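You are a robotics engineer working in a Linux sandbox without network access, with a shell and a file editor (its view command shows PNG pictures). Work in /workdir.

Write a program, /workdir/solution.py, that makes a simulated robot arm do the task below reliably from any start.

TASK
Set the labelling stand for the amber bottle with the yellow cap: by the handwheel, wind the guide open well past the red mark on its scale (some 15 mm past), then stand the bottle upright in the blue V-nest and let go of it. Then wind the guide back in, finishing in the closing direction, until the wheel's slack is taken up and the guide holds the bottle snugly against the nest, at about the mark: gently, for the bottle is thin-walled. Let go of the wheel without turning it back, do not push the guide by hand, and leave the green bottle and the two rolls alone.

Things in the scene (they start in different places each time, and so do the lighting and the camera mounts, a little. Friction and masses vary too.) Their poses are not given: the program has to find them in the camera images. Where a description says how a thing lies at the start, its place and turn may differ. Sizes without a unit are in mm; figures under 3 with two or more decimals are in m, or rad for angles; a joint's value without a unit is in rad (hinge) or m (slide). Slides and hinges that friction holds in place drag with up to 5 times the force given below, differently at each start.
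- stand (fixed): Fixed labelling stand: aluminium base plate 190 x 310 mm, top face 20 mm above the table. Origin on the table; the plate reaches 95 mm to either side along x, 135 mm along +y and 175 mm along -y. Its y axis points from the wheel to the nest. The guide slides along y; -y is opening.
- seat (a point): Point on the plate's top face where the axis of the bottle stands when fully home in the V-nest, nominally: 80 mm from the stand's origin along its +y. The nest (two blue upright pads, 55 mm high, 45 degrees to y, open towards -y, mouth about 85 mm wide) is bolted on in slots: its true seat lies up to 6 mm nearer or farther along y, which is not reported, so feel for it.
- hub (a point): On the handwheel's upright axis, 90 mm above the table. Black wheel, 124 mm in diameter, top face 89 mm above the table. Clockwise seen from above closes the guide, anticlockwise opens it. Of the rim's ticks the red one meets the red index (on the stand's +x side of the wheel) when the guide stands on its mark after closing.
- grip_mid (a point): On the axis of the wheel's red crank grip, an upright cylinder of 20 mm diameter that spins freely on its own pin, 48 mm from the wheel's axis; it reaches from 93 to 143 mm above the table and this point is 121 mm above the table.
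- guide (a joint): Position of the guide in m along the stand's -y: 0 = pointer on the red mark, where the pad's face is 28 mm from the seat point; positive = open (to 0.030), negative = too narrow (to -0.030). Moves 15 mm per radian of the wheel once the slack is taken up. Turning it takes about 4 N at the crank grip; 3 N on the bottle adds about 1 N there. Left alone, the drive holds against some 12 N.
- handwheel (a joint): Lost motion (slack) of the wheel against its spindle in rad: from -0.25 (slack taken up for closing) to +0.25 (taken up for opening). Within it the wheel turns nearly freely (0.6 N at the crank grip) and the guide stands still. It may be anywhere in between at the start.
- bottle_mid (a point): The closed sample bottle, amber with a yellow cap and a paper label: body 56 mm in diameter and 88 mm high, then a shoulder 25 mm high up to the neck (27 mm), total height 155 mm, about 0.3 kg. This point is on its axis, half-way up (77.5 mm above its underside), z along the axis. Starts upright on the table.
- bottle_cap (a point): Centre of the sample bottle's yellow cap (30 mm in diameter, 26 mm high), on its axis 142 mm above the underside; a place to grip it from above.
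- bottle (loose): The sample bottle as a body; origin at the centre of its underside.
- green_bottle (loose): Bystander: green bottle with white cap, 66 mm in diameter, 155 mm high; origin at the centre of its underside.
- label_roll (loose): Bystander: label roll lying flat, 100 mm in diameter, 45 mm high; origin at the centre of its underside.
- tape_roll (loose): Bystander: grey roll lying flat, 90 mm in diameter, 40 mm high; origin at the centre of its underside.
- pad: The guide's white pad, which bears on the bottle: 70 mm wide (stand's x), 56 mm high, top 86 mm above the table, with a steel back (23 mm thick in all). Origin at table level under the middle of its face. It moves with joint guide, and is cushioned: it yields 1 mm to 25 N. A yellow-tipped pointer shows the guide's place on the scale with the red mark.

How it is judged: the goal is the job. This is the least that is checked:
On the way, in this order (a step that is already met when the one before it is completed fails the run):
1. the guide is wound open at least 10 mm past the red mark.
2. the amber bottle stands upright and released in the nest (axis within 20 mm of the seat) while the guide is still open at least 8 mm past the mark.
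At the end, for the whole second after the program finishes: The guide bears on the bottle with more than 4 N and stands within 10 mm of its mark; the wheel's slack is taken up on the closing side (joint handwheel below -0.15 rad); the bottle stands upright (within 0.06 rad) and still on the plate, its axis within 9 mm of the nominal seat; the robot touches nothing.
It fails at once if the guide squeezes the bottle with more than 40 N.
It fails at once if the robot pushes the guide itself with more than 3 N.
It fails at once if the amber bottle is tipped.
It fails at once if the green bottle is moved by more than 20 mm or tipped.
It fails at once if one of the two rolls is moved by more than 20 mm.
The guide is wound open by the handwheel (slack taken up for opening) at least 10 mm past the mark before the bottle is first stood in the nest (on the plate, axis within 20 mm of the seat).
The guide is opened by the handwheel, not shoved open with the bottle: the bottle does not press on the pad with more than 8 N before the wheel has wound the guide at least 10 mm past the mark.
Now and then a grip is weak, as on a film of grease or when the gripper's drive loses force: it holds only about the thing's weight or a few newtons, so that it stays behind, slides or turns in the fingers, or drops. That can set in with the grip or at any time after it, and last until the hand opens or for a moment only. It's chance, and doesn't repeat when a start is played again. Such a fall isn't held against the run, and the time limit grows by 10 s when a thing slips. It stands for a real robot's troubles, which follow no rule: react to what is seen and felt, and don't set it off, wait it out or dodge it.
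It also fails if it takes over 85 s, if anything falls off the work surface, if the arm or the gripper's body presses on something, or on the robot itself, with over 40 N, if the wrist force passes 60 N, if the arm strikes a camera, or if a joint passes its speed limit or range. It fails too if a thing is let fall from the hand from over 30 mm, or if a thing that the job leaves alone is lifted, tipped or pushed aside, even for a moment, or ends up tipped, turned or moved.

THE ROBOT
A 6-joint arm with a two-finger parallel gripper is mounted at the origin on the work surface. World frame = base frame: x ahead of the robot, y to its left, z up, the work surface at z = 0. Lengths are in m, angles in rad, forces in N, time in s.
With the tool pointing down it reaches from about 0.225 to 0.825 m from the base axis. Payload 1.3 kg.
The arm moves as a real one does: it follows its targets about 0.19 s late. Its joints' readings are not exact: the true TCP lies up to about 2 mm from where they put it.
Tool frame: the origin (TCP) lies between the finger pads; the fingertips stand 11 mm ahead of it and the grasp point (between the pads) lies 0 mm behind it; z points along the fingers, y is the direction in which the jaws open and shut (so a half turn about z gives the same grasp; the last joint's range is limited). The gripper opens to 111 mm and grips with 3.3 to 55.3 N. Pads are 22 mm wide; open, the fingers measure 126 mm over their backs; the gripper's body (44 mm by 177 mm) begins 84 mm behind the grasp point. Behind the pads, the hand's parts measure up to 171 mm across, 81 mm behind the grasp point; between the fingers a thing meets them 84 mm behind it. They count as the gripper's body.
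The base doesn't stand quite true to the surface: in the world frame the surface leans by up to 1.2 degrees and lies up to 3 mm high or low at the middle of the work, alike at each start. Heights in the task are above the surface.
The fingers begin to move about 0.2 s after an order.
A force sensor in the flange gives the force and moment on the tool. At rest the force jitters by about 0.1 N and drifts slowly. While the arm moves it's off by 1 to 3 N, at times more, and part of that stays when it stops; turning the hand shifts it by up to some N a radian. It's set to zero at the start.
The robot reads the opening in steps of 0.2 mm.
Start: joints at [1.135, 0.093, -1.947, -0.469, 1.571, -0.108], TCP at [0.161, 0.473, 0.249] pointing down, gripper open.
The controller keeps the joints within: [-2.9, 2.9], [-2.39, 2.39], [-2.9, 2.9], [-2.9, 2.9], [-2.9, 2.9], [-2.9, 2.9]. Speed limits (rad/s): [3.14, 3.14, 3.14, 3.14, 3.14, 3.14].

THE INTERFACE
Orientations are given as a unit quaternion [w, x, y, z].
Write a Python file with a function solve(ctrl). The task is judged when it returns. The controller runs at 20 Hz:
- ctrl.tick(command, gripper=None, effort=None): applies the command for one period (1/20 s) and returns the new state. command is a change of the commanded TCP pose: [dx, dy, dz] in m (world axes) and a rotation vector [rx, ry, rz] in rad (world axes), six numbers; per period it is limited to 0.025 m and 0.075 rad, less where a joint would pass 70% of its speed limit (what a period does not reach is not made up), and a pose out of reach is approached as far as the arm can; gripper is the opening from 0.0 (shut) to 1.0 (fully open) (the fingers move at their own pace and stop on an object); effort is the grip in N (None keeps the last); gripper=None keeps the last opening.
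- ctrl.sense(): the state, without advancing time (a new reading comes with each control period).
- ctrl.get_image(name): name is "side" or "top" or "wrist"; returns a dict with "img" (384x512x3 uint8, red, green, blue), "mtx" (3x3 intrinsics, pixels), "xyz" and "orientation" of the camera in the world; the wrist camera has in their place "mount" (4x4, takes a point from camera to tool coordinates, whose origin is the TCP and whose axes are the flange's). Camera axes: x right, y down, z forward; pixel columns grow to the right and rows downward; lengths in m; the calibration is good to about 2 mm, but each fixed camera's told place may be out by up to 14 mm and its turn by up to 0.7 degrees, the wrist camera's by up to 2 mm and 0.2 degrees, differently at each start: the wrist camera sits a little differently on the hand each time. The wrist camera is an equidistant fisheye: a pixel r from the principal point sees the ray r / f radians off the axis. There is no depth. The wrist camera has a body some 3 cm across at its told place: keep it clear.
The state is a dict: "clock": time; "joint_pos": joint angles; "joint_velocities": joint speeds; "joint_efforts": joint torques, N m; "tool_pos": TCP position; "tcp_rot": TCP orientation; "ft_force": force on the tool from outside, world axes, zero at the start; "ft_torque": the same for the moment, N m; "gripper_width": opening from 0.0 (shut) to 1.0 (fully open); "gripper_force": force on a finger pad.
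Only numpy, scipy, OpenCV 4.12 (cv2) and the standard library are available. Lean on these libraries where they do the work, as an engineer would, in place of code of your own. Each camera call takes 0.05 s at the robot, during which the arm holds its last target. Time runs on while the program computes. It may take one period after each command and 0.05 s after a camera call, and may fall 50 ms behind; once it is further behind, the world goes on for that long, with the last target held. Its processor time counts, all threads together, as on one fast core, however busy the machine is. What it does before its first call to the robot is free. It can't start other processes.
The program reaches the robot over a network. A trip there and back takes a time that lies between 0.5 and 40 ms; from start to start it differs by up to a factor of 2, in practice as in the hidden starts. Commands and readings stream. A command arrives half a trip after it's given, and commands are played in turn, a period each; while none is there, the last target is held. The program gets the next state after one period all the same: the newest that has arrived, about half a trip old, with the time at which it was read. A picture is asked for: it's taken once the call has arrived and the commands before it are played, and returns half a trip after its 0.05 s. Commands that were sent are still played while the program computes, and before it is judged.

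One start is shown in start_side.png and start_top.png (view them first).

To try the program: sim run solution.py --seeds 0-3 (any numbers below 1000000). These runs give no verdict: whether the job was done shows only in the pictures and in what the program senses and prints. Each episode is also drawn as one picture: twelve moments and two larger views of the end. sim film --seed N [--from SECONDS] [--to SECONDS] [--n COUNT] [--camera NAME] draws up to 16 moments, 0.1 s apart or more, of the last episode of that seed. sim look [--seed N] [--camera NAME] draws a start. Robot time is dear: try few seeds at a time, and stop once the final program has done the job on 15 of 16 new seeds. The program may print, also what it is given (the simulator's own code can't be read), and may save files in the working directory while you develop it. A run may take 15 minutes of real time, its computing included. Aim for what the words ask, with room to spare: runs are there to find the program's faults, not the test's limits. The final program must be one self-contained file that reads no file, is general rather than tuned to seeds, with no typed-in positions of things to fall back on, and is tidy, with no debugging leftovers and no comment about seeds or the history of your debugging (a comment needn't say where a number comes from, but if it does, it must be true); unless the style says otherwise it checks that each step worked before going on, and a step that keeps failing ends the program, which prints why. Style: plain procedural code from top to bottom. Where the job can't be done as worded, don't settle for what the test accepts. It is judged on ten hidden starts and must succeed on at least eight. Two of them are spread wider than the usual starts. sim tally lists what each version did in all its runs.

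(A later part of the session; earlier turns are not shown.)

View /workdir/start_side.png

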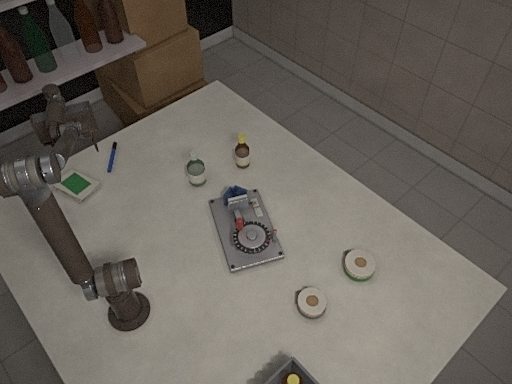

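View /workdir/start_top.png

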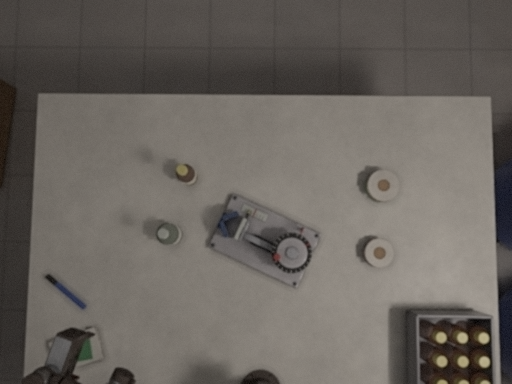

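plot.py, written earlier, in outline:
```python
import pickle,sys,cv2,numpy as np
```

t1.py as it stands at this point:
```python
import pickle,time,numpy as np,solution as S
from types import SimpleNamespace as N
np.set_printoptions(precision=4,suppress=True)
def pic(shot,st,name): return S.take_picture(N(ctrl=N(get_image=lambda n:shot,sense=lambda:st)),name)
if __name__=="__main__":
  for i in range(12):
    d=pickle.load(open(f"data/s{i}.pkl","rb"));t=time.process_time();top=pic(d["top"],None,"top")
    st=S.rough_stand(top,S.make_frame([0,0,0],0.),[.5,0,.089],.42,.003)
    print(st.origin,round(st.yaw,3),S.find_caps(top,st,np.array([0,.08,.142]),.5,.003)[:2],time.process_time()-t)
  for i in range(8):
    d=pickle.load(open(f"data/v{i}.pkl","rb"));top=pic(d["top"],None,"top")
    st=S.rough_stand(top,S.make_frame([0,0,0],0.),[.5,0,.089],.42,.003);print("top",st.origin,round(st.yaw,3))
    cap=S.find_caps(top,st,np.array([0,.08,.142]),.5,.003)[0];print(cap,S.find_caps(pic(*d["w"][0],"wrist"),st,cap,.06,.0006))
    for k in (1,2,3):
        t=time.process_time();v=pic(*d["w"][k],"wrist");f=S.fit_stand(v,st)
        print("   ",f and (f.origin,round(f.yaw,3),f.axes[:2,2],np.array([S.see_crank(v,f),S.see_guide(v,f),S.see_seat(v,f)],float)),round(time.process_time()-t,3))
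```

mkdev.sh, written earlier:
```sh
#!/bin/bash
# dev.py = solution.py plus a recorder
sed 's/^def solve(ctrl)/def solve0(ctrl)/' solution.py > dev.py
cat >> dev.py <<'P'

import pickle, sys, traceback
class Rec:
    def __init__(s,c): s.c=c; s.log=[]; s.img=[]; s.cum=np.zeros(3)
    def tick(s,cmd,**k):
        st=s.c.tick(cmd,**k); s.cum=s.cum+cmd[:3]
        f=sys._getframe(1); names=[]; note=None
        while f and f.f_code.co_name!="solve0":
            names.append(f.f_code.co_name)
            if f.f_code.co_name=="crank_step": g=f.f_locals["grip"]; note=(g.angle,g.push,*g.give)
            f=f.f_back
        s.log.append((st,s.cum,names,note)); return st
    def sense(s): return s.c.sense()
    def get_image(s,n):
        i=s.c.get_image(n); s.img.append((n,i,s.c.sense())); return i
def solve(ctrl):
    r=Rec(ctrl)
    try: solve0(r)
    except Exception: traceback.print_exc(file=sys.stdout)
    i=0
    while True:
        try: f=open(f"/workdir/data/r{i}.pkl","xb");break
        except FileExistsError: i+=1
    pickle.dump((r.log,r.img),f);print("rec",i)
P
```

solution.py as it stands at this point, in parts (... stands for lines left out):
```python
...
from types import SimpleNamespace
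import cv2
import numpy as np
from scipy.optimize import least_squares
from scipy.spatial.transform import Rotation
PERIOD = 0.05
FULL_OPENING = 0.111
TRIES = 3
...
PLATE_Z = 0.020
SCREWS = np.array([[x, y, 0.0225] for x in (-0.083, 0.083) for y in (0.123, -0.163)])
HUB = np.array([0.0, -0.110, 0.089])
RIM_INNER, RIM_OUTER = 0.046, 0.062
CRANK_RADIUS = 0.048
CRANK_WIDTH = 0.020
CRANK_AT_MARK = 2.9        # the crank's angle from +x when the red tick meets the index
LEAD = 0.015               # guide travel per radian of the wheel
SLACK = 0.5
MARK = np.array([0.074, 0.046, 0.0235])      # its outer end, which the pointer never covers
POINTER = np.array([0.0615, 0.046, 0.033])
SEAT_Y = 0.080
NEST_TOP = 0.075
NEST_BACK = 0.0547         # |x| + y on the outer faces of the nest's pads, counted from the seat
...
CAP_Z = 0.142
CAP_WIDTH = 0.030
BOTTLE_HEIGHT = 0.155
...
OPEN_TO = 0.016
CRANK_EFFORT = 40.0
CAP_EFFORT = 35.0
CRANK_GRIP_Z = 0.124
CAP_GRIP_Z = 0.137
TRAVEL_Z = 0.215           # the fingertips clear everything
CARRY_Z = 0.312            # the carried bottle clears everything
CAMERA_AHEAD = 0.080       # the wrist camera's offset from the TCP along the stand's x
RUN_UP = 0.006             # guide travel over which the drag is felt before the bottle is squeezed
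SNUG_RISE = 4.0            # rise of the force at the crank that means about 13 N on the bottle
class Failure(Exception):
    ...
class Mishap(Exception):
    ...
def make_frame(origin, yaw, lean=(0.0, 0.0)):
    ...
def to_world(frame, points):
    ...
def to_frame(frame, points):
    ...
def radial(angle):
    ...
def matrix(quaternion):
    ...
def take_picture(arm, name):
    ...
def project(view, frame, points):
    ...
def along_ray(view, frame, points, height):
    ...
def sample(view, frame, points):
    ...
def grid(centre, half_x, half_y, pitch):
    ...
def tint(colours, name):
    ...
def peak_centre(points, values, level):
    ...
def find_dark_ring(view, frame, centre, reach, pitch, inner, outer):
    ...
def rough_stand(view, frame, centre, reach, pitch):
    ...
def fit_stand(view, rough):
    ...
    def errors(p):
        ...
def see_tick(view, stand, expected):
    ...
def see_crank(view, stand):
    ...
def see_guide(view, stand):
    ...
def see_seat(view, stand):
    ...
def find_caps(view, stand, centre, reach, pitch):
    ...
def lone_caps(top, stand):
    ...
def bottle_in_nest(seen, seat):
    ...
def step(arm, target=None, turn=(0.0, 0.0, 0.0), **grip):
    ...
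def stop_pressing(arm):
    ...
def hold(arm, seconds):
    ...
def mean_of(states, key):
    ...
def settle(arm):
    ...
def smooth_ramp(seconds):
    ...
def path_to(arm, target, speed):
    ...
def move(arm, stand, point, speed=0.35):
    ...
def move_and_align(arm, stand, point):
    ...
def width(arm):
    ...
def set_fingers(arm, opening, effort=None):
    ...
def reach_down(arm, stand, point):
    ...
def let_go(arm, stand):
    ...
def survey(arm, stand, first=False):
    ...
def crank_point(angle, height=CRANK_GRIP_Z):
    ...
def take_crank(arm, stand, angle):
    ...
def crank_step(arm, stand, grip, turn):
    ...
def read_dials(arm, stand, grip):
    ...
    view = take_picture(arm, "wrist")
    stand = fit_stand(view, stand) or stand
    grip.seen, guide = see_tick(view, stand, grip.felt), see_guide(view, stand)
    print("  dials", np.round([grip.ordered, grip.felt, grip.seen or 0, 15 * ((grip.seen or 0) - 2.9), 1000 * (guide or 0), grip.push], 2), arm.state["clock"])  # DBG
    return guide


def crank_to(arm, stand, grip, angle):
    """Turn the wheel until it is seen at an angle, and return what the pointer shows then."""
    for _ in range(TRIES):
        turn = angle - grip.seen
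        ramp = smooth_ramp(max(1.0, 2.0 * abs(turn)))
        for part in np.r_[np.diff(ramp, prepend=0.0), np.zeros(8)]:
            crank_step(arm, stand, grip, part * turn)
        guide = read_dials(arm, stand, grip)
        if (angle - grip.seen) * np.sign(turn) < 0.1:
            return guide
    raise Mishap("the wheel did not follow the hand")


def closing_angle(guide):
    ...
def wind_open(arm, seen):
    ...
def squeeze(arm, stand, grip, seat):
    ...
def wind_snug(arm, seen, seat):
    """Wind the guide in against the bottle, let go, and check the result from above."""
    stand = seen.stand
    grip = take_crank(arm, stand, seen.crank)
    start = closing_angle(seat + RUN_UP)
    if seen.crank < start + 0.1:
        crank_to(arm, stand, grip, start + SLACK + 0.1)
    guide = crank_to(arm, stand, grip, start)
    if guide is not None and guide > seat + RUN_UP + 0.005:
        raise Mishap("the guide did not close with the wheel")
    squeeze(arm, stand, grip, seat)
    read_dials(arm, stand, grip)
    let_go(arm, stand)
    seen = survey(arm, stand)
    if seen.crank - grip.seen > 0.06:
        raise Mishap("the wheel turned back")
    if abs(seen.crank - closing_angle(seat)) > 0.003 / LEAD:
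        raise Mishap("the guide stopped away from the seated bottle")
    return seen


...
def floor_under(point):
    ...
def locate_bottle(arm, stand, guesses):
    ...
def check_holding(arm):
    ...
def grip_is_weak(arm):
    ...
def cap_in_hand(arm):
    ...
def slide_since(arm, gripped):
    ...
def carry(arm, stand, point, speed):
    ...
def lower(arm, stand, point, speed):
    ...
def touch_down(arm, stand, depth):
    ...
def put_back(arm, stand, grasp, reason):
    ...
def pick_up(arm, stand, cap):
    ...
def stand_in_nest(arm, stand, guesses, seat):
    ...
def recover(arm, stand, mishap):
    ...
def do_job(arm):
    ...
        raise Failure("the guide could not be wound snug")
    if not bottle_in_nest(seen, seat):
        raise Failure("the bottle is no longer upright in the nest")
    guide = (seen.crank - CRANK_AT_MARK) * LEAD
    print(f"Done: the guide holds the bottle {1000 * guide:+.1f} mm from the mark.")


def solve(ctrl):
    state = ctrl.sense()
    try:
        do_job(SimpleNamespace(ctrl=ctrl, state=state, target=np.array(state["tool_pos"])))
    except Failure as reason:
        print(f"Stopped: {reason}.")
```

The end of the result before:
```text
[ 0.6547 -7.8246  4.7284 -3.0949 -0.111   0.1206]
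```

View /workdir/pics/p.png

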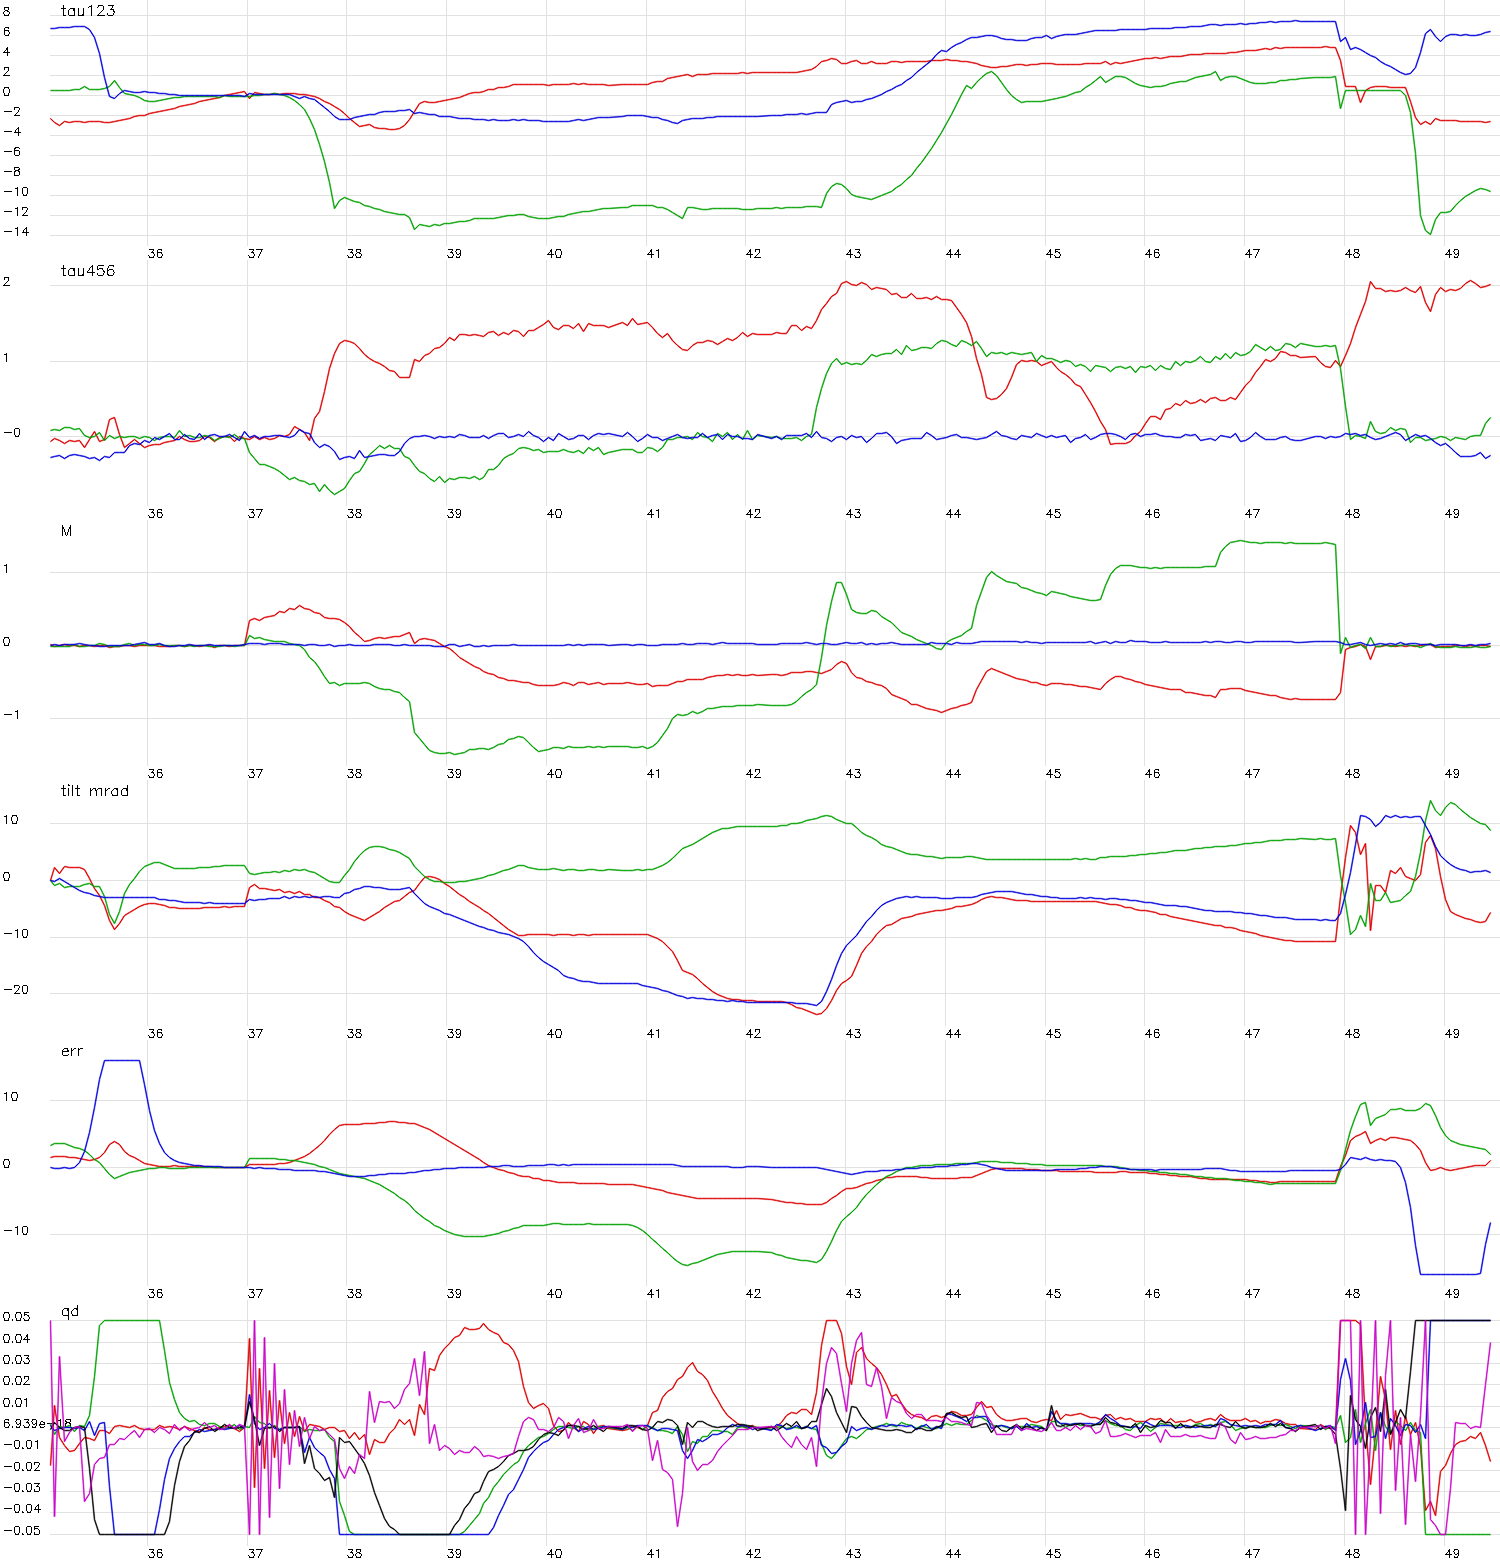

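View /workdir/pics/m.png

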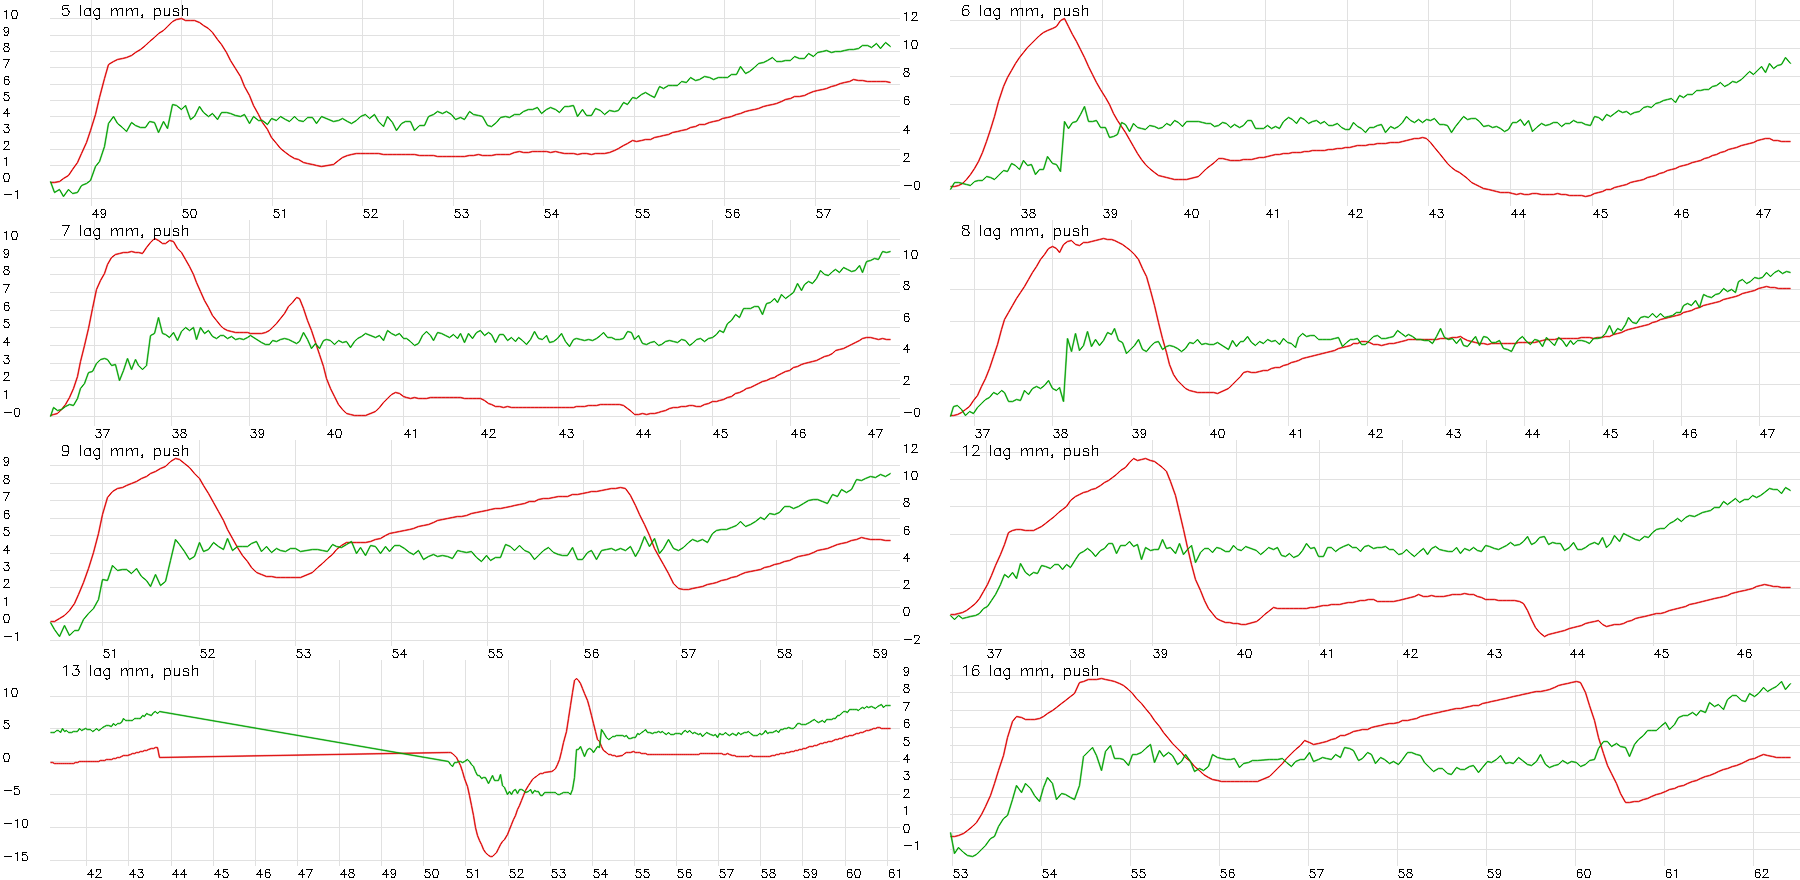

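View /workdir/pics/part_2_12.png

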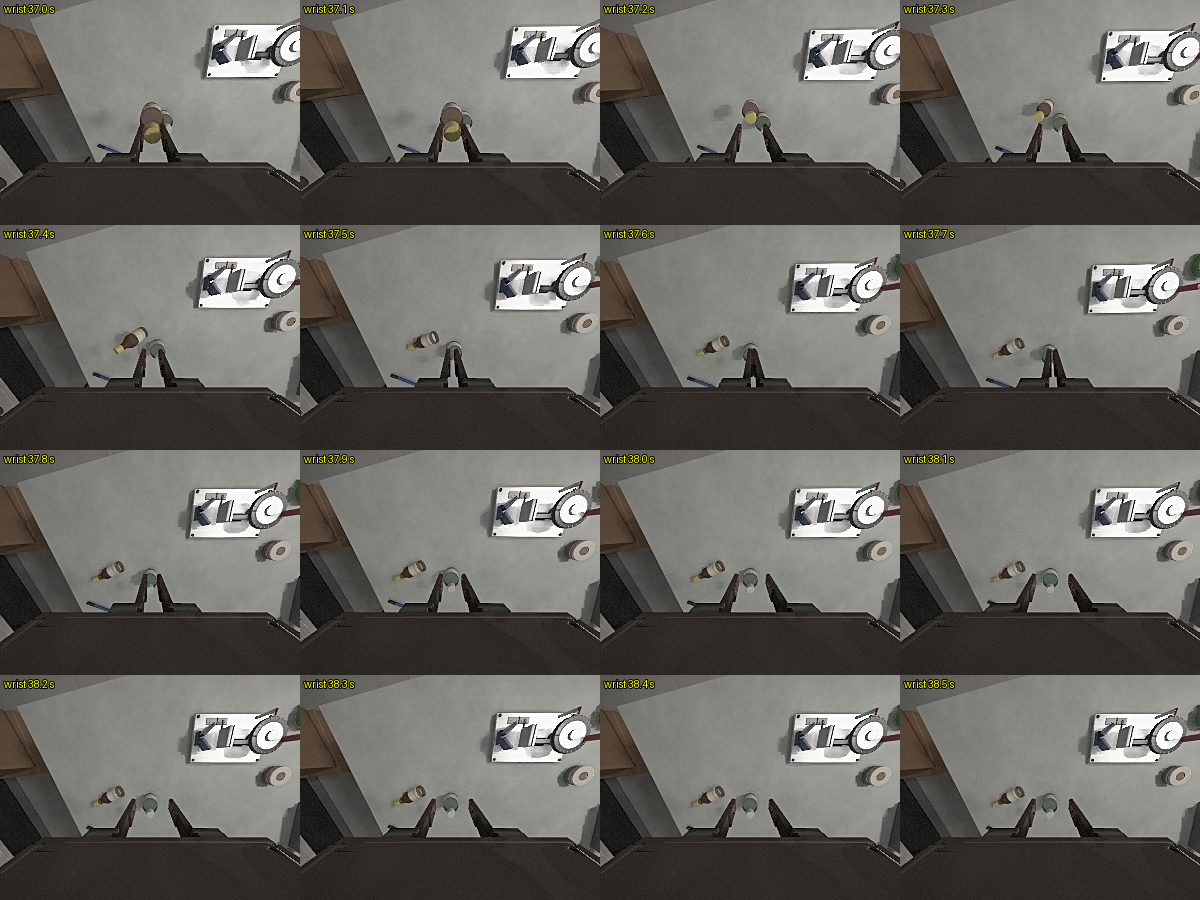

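```bash
cd /workdir; python3 - <<'E'
from plot import *
from t1 import S,pic
ims=[]
for r in (14,6,7,8,9,12,5,16):
    log,img=pickle.load(open(f"data/r{r}.pkl","rb"))
    k=[i for i,l in enumerate(log) if "reach_down" in l[2] and "wind_snug" in l[2]][-1];z=np.mean([l[0]["ft_force"] for l in log[k-4:k+1]],0);zm=np.mean([l[0]["ft_torque"] for l in log[k-4:k+1]],0)
    L=[l for l in log if l[3] and "wind_snug" in l[2]][-260:]
    t=np.array([l[0]["clock"] for l in L]);n=np.array([l[3][:2] for l in L])
    top=pic(img[0][1],None,"top");st=S.rough_stand(top,S.make_frame([0,0,0],0.),[.5,0,.089],.42,.003);v=pic(*img[1][1:],"wrist");st=S.fit_stand(v,S.rough_stand(v,st,S.HUB,.05,.001))
    p=S.to_frame(st,np.array([l[0]["tool_pos"] for l in L]))-S.HUB;a=np.arctan2(p[:,1],p[:,0])%(2*np.pi)
    F=np.array([l[0]["ft_force"] for l in L])-z;M=np.array([l[0]["ft_torque"] for l in L])-zm
    ims.append(plot([(a-n[:,0])*48,np.linalg.norm(F,axis=1),np.linalg.norm(M,axis=1)*5,np.array([l[0]["joint_efforts"][4] for l in L])*3],t,f"{r} lag mm(r), |F|(g), 5|M|(b), 3tau5",330,900))
cv2.imwrite("pics/m.png",np.vstack([np.hstack(ims[i:i+2]) for i in range(0,8,2)]))
E
```

View /workdir/pics/m.png

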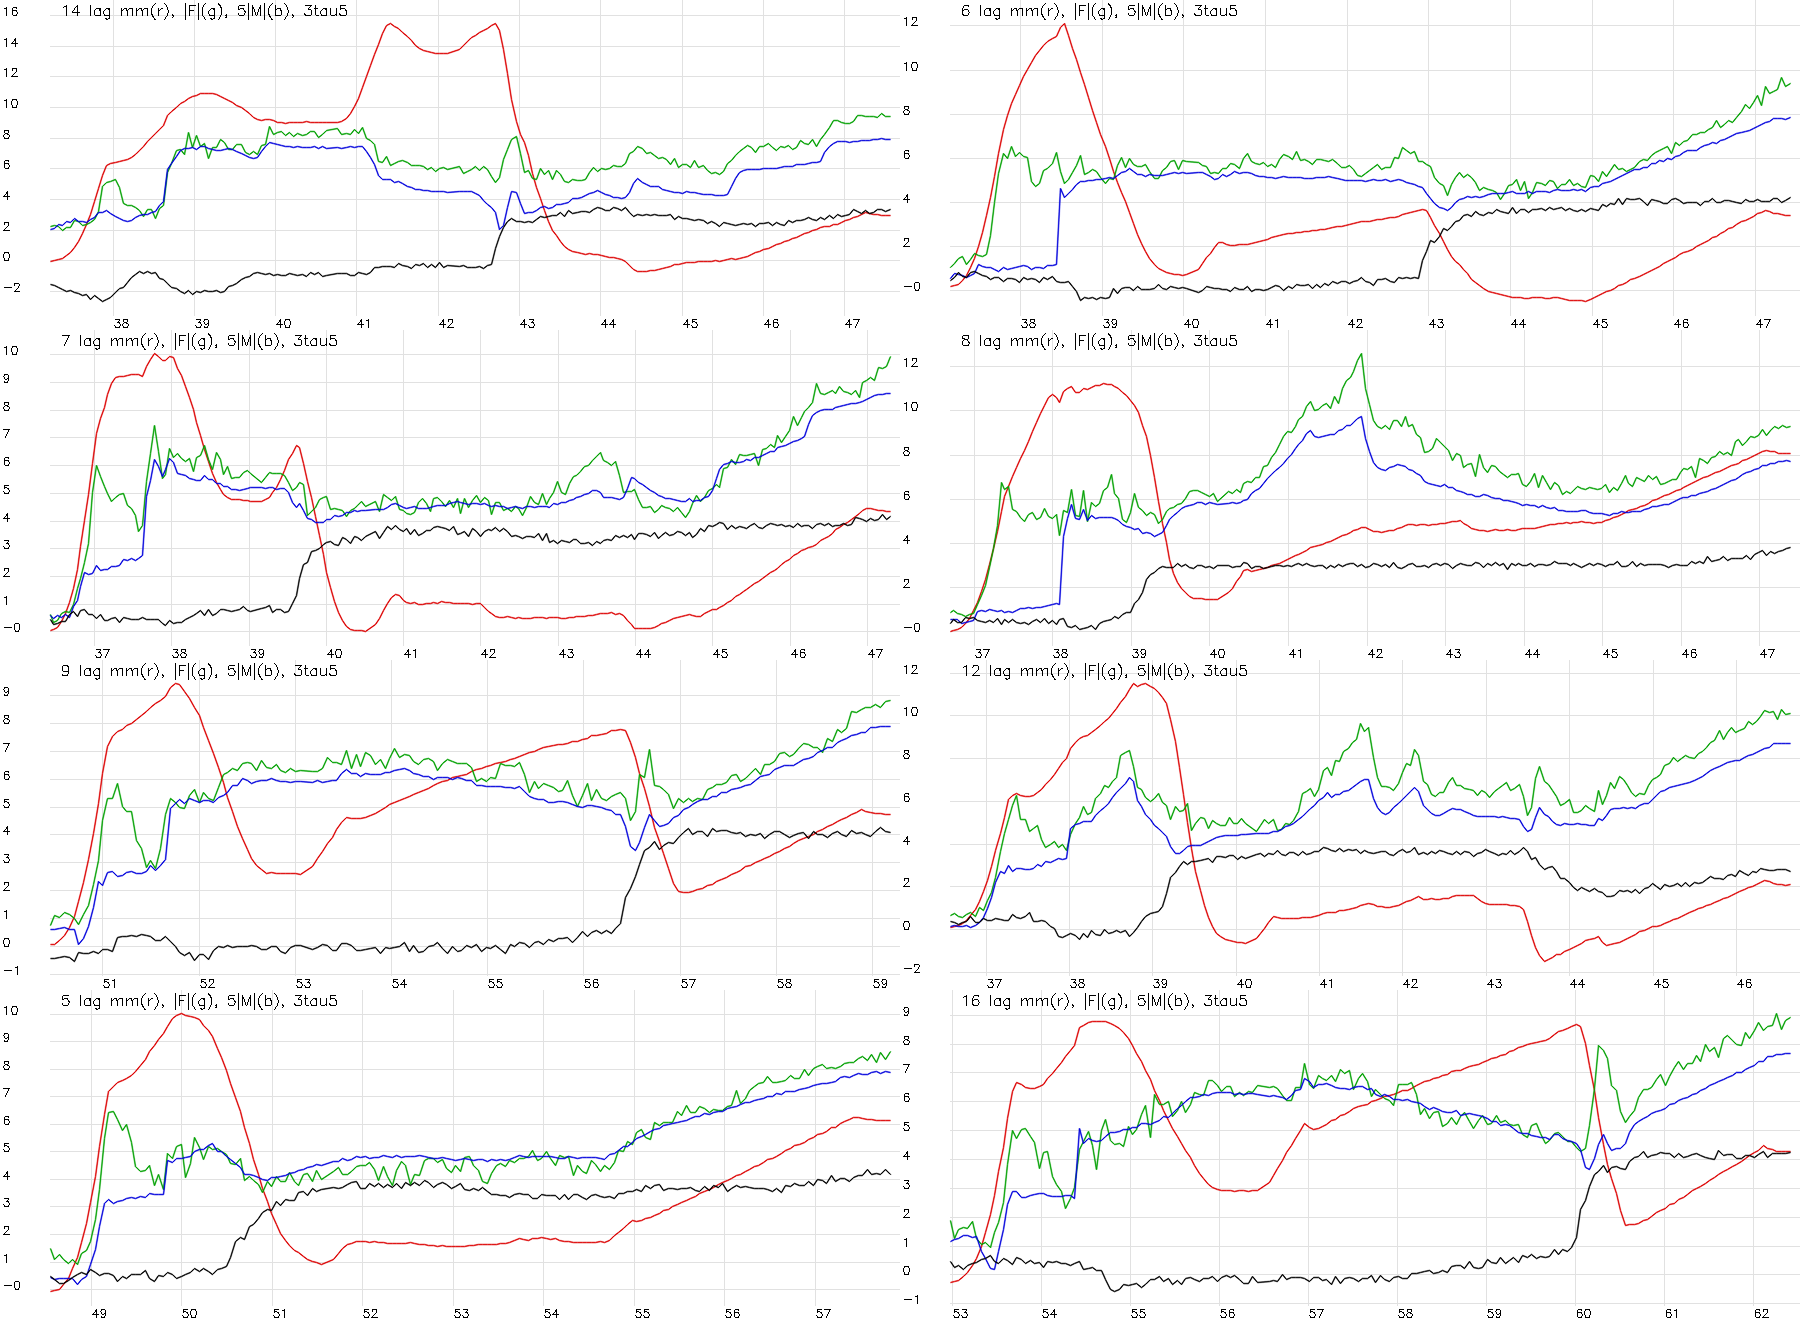

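```bash
cd /workdir; cat > t3.py <<'E'
from t1 import *
import cv2,glob
tops=[pickle.load(open(f"data/s{i}.pkl","rb"))["top"] for i in range(12)]+[pickle.load(open(f"data/r{i}.pkl","rb"))[1][0][1] for i in (14,15)]
I=[]
for t in tops:
    top=pic(t,None,"top");st=S.rough_stand(top,S.make_frame([0,0,0],0.),[.5,0,.089],.42,.003)
    G=S.grid(np.array([0,.3,.1]),.3,.22,.003);c=cv2.GaussianBlur(S.sample(top,st,G),(0,0),4)
    m=(c[...,1]-c[...,0])/(c.sum(-1)+30);m-=np.median(m);i=np.unravel_index(m.argmax(),m.shape)
    far=np.linalg.norm(G-G[i],axis=-1)>.07
    m2=S.np.where(far,m,0);j=np.unravel_index(m2.argmax(),m.shape)
    g2=(c[...,1]-np.maximum(c[...,0],c[...,2]))/(c.sum(-1)+30);g2-=np.median(g2);k=np.unravel_index(g2.argmax(),m.shape)
    print(G[i][:2],round(m[i],4),"|",G[j][:2],round(m2[j],4),"|| g",G[k][:2],round(g2[k],4),round(g2[np.linalg.norm(G-G[k],axis=-1)>.07].max(),4))
    a=S.sample(top,st,G).astype(np.uint8);cv2.circle(a,(int(k[1]),int(k[0])),16,(255,0,0));I.append(np.hstack([a,np.dstack([(g2*12000+60).clip(0,255).astype(np.uint8)]*3)]))
I.append(0*I[0])
cv2.imwrite("pics/m.png",np.vstack([np.hstack(I[k:k+5]) for k in (0,5,10)])[...,::-1])
E
python3 t3.py
```

View /workdir/pics/m.png

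```text
[0.021 0.081] 0.0296 | [0.039 0.189] 0.0217 || g [0.039 0.189] 0.0218 0.0034
[0.015 0.108] 0.0164 | [-0.117  0.33 ] 0.0109 || g [-0.117  0.33 ] 0.0114 0.0008
[-0.009  0.111] 0.0202 | [0.009 0.357] 0.0119 || g [0.015 0.357] 0.0059 0.0009
[0.009 0.111] 0.0197 | [-0.189  0.234] 0.0164 || g [-0.189  0.231] 0.01 0.0009
[-0.159  0.225] 0.0357 | [0.027 0.081] 0.0211 || g [-0.159  0.222] 0.0269 0.0045
[-0.006  0.108] 0.0226 | [-0.072  0.084] 0.0073 || g [-0.072  0.309] 0.007 0.0023
[-0.006  0.351] 0.0132 | [-0.015  0.111] 0.0097 || g [-0.006  0.351] 0.0133 0.0008
[-0.012  0.108] 0.0216 | [-0.09   0.297] 0.0168 || g [-0.09   0.294] 0.0098 0.0012
[0.015 0.105] 0.0223 | [0.039 0.276] 0.0176 || g [0.036 0.276] 0.0168 0.0015
[0.003 0.12 ] 0.0162 | [0.3   0.357] 0.0156 || g [0.3   0.369] 0.0051 0.0019
[-0.165  0.363] 0.0207 | [0.018 0.111] 0.0181 || g [-0.165  0.363] 0.0224 0.0018
[-0.012  0.105] 0.0187 | [0.033 0.36 ] 0.0095 || g [0.033 0.36 ] 0.0095 0.0009
[0.018 0.111] 0.0145 | [-0.045  0.366] 0.0091 || g [-0.045  0.366] 0.0092 0.0012
[-0.273  0.291] 0.0212 | [-0.009  0.105] 0.02 || g [-0.273  0.288] 0.0208 0.0009
```

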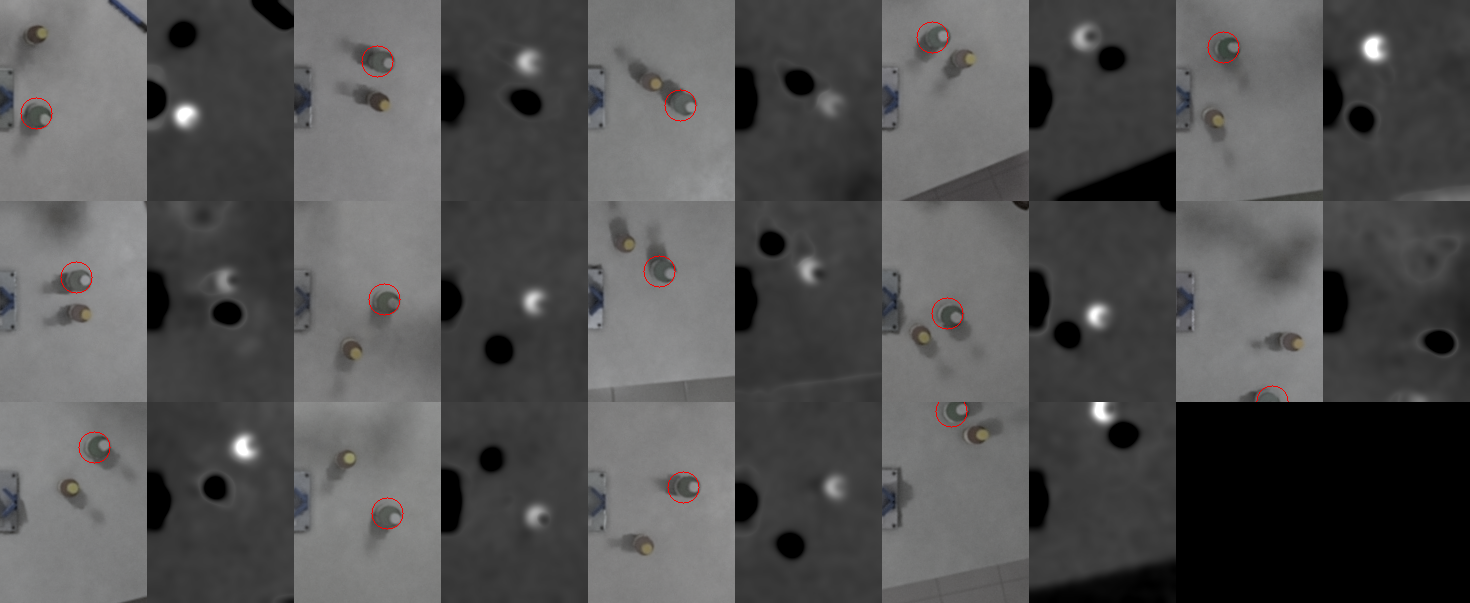

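```bash
cd /workdir; sed 's/^def solve(ctrl)/def solve0(ctrl)/' solution.py > drop.py; cat >> drop.py <<'E'

def solve(ctrl):
    st=ctrl.sense();arm=SimpleNamespace(ctrl=ctrl,state=st,target=np.array(st["tool_pos"]))
    top=take_picture(arm,"top");stand=rough_stand(top,make_frame([0,0,0],0.),[.5,0,HUB[2]],.42,.003)
    g=lone_caps(top,stand);stand=survey(arm,stand,True).stand
    try:
      sg=1
      for h in (.03,.055,.095,.095,.175):
        cap=locate_bottle(arm,stand,g);move(arm,stand,cap+[0,0,.048]);hold(arm,.3)
        c=find_caps(take_picture(arm,"wrist"),stand,cap,.04,.0008)
        if not c or np.linalg.norm(c[0]-cap)>.012: print("TIPPED");return
        print("upright",cap.round(3))
        reach_down(arm,stand,cap-[0,0,.005]);set_fingers(arm,0,35);carry(arm,stand,cap+[0,0,h-.005],.3)
        P=path_to(arm,to_world(stand,cap+[0,sg*.12,h-.005]),.25)
        for i,p in enumerate(P): step(arm,p,**(dict(gripper=.4) if i==len(P)//2-2 else {}))
        print("dropped from",h);hold(arm,.5);let_go(arm,stand);g=[cap+[0,sg*.07,0]];sg=-sg
      cap=locate_bottle(arm,stand,g);move(arm,stand,cap+[0,0,.048]);hold(arm,.3)
      c=find_caps(take_picture(arm,"wrist"),stand,cap,.04,.0008);print("TIPPED" if not c or np.linalg.norm(c[0]-cap)>.012 else "upright")
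    except Exception as e: print("EXC",e)
E
sim run drop.py --seeds 1,4,6 | grep -v survey
```

```text
seed 1: ran (15.72 s)
  peaks (forces smoothed over 0.04 s; joint_speed as a share of its limit): {'wrist_N': 3.81, 'joint_speed': 0.29}
  printed:
    upright [-0.203  0.194  0.142]
    dropped from 0.03
    EXC the bottle was not found
seed 4: ran (15.97 s)
  peaks (forces smoothed over 0.04 s; joint_speed as a share of its limit): {'wrist_N': 5.11, 'joint_speed': 0.31}
  printed:
    upright [0.055 0.201 0.142]
    dropped from 0.03
    EXC the bottle was not found
seed 6: ran (19.42 s)
  peaks (forces smoothed over 0.04 s; joint_speed as a share of its limit): {'wrist_N': 4.97, 'joint_speed': 0.34}
  printed:
    upright [0.147 0.26  0.142]
    dropped from 0.03
    TIPPED
seed 1 drawn, picture: /workdir/pics/film_40_1.png
seed 4 drawn, picture: /workdir/pics/film_40_4.png
seed 6 drawn, picture: /workdir/pics/film_40_6.png
3 run
```

```bash
cd /workdir; sim film --seed 6 --from 11.6 --to 13.1 --n 16 --camera wrist
```

View /workdir/pics/part_3_6.png

```text
picture: /workdir/pics/part_3_6.png
```

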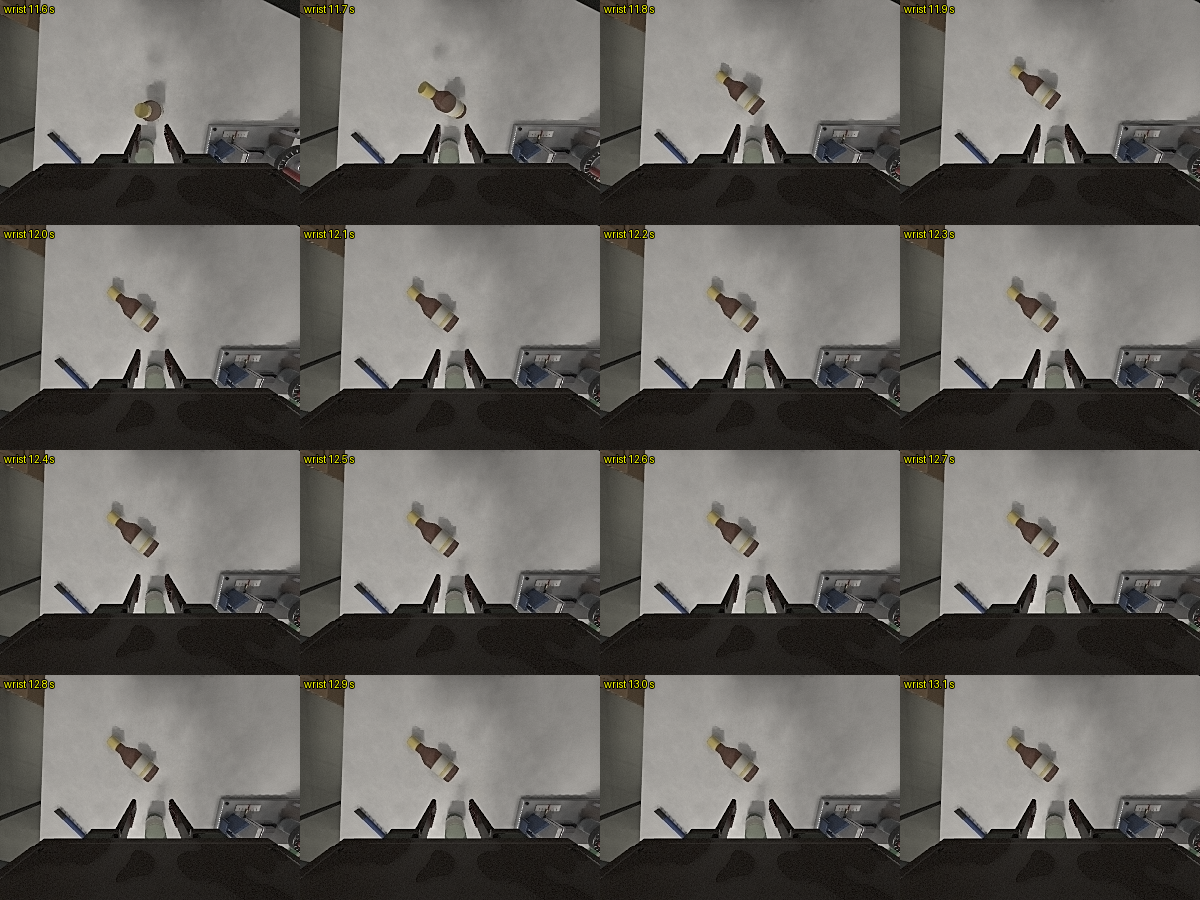

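```bash
cd /workdir; python3 - <<'E'
s=open("solution.py").read()
def rep(a,b):
    global s
    assert s.count(a)==1,a
    s=s.replace(a,b)
rep('''def crank_to(arm, stand, grip, angle):
    """Turn the wheel until it is seen at an angle, and return what the pointer shows then."""''','''def crank_to(arm, stand, grip, angle, short=0.1):
    """Turn the wheel until it is seen at an angle, or little short of it; return the pointer's reading."""''')
rep("np.sign(turn) < 0.1:","np.sign(turn) < short:")
rep('''    guide = crank_to(arm, stand, grip, start)
    if guide is not None and guide > seat + RUN_UP + 0.005:''','''    guide = crank_to(arm, stand, grip, start, short=0.35)
    if guide is not None and closing_angle(guide - 0.005) > grip.seen:''')
open("solution.py","w").write(s)
E
./mkdev.sh; sim run dev.py --seeds 20-31 > o1; grep -v "survey\|dials\|picture" o1
```

```text
seed 20: ran (61.68 s, 0.12 s of it while the program computed)
  peaks (forces smoothed over 0.04 s; joint_speed as a share of its limit): {'wrist_N': 11.89, 'joint_speed': 0.31}
  printed:
      slide -0.0027 0.004 9.562242329120636 21.25
    At 21.9 s the bottle slides in the fingers.
      slide -0.0021 -0.002 35.00036358833313 32.9167
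      slide -0.0021 -0.0025 35.000470876693726 36.2583
      down [ 0.0012 -0.0001  0.0005] home 0.0726 39.7583
      drag 4.6 final rise 4.1 past touch 0.0006 57.05
    Done: the guide holds the bottle +4.0 mm from the mark.
    rec 20
seed 21: ran (50.86 s, 0.1 s of it while the program computed)
  peaks (forces smoothed over 0.04 s; joint_speed as a share of its limit): {'wrist_N': 14.55, 'joint_speed': 0.3}
  printed:
      slide -0.0029 -0.003 35.000683352700435 21.9417
      slide -0.0029 -0.003 35.00026676687412 25.925
      down [ 0.0004  0.0011 -0.0006] home 0.0834 29.925
      drag 4.6 final rise 4.6 past touch -0.0000 46.4833
    Done: the guide holds the bottle -6.2 mm from the mark.
    rec 17
seed 22: ran (53.89 s, 0.1 s of it while the program computed)
  peaks (forces smoothed over 0.04 s; joint_speed as a share of its limit): {'wrist_N': 15.09, 'joint_speed': 0.42}
  printed:
      slide -0.0036 -0.0037 35.00066732056439 22.5083
      slide -0.0036 -0.0035 35.00049856491387 26.7917
      down [ 0.0013  0.0002 -0.0012] home 0.0832 30.5917
      drag 4.3 final rise 4.4 past touch 0.0010 49.3583
    Done: the guide holds the bottle -7.2 mm from the mark.
    rec 18
seed 23: ran (52.68 s, 0.1 s of it while the program computed)
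  peaks (forces smoothed over 0.04 s; joint_speed as a share of its limit): {'wrist_N': 16.33, 'joint_speed': 0.33}
  printed:
      slide -0.0016 -0.0015 35.00078558921814 22.7083
      slide -0.0016 -0.0017 35.000513792037964 27.3333
      down [0.0006 0.0008 0.0004] home 0.0820 31.1333
      drag 4.6 final rise 4.2 past touch 0.0006 48.2
    Done: the guide holds the bottle -5.5 mm from the mark.
    rec 19
seed 24: ran (49.48 s)
  peaks (forces smoothed over 0.04 s; joint_speed as a share of its limit): {'wrist_N': 9.02, 'joint_speed': 0.33}
  printed:
      slide -0.0024 -0.0025 34.99973272897478 21.2083
      slide -0.0024 -0.0028 34.99964751999869 24.4917
      down [ 0.0009 -0.     -0.0001] home 0.0784 27.8917
      drag 4.8 final rise 4.1 past touch 0.0003 45.0
    Done: the guide holds the bottle -1.3 mm from the mark.
    rec 21
seed 25: ran (51.75 s, 0.06 s of it while the program computed)
  peaks (forces smoothed over 0.04 s; joint_speed as a share of its limit): {'wrist_N': 12.1, 'joint_speed': 0.37}
  printed:
      slide -0.0008 -0.0008 34.991841316223145 23.5
      slide -0.0008 -0.0009 34.992066621780396 27.8417
      down [ 0.0009 -0.0006  0.0014] home 0.0740 31.0417
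      drag 4.2 final rise 4.9 past touch -0.0001 47.075
    Done: the guide holds the bottle +3.3 mm from the mark.
    rec 22
seed 26: ran (53.06 s, 0.07 s of it while the program computed)
  peaks (forces smoothed over 0.04 s; joint_speed as a share of its limit): {'wrist_N': 11.6, 'joint_speed': 0.38}
  printed:
      slide -0.0015 -0.0016 34.99040186405182 22.95
      slide -0.0015 -0.0017 34.99051094055176 27.1417
      down [0.0013 0.0005 0.0009] home 0.0780 30.5917
      drag 4.7 final rise 4.7 past touch 0.0001 48.525
    Done: the guide holds the bottle -0.7 mm from the mark.
    rec 23
seed 27: ran (57.14 s, 0.06 s of it while the program computed)
  peaks (forces smoothed over 0.04 s; joint_speed as a share of its limit): {'wrist_N': 14.33, 'joint_speed': 0.3}
  printed:
      slide -0.0018 -0.0018 34.992934693582356 25.25
      slide -0.0018 -0.0018 34.99246410210617 31.1333
      down [ 0.0004  0.0007 -0.0008] home 0.0810 35.2833
      drag 4.3 final rise 5.0 past touch 0.0008 52.75
    Done: the guide holds the bottle -4.8 mm from the mark.
    rec 24
seed 28: ran (52.05 s)
  peaks (forces smoothed over 0.04 s; joint_speed as a share of its limit): {'wrist_N': 9.86, 'joint_speed': 0.27}
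  printed:
      slide -0.0007 -0.0009 34.999762773513794 22.1167
      slide -0.0007 -0.0009 34.99991297721863 25.8
      down [ 0.0002 -0.      0.0004] home 0.0756 29.3
      drag 4.9 final rise 4.6 past touch 0.0002 47.5167
    Done: the guide holds the bottle +1.3 mm from the mark.
    rec 25
seed 29: ran (50.69 s, 0.05 s of it while the program computed)
  peaks (forces smoothed over 0.04 s; joint_speed as a share of its limit): {'wrist_N': 10.51, 'joint_speed': 0.31}
  printed:
      slide -0.0027 -0.0026 35.001171827316284 22.55
      slide -0.0027 -0.0026 35.000853538513184 26.1417
      down [ 0.001   0.0004 -0.0011] home 0.0720 29.9417
      drag 4.6 final rise 4.7 past touch -0.0000 45.975
    Done: the guide holds the bottle +5.1 mm from the mark.
    rec 26
seed 30: ran (61.48 s, 0.07 s of it while the program computed)
  peaks (forces smoothed over 0.04 s; joint_speed as a share of its limit): {'wrist_N': 13.62, 'joint_speed': 0.36}
  printed:
      slide -0.0031 -0.0001 35.00003457069397 20.7667
    At 21.4 s the bottle slides in the fingers.
      slide -0.0024 -0.0023 34.99938726425171 32.6167
      slide -0.0024 -0.0019 34.99990403652191 36.4417
      down [ 0.0016 -0.0005  0.001 ] home 0.0818 39.9917
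      drag 4.3 final rise 4.2 past touch 0.0003 56.8917
    Done: the guide holds the bottle -5.0 mm from the mark.
    rec 27
seed 31: ran (55.7 s, 0.11 s of it while the program computed)
  peaks (forces smoothed over 0.04 s; joint_speed as a share of its limit): {'wrist_N': 9.62, 'joint_speed': 0.29}
  printed:
      slide -0.0028 -0.0028 34.99956498766551 21.0167
      slide -0.0028 -0.003 34.99961886758683 24.95
      down [ 0.0008  0.0002 -0.0016] home 0.0722 28.6
      drag 4.0 final rise 4.3 past touch 0.0006 51.1667
    Done: the guide holds the bottle +4.2 mm from the mark.
    rec 28
12 run
```

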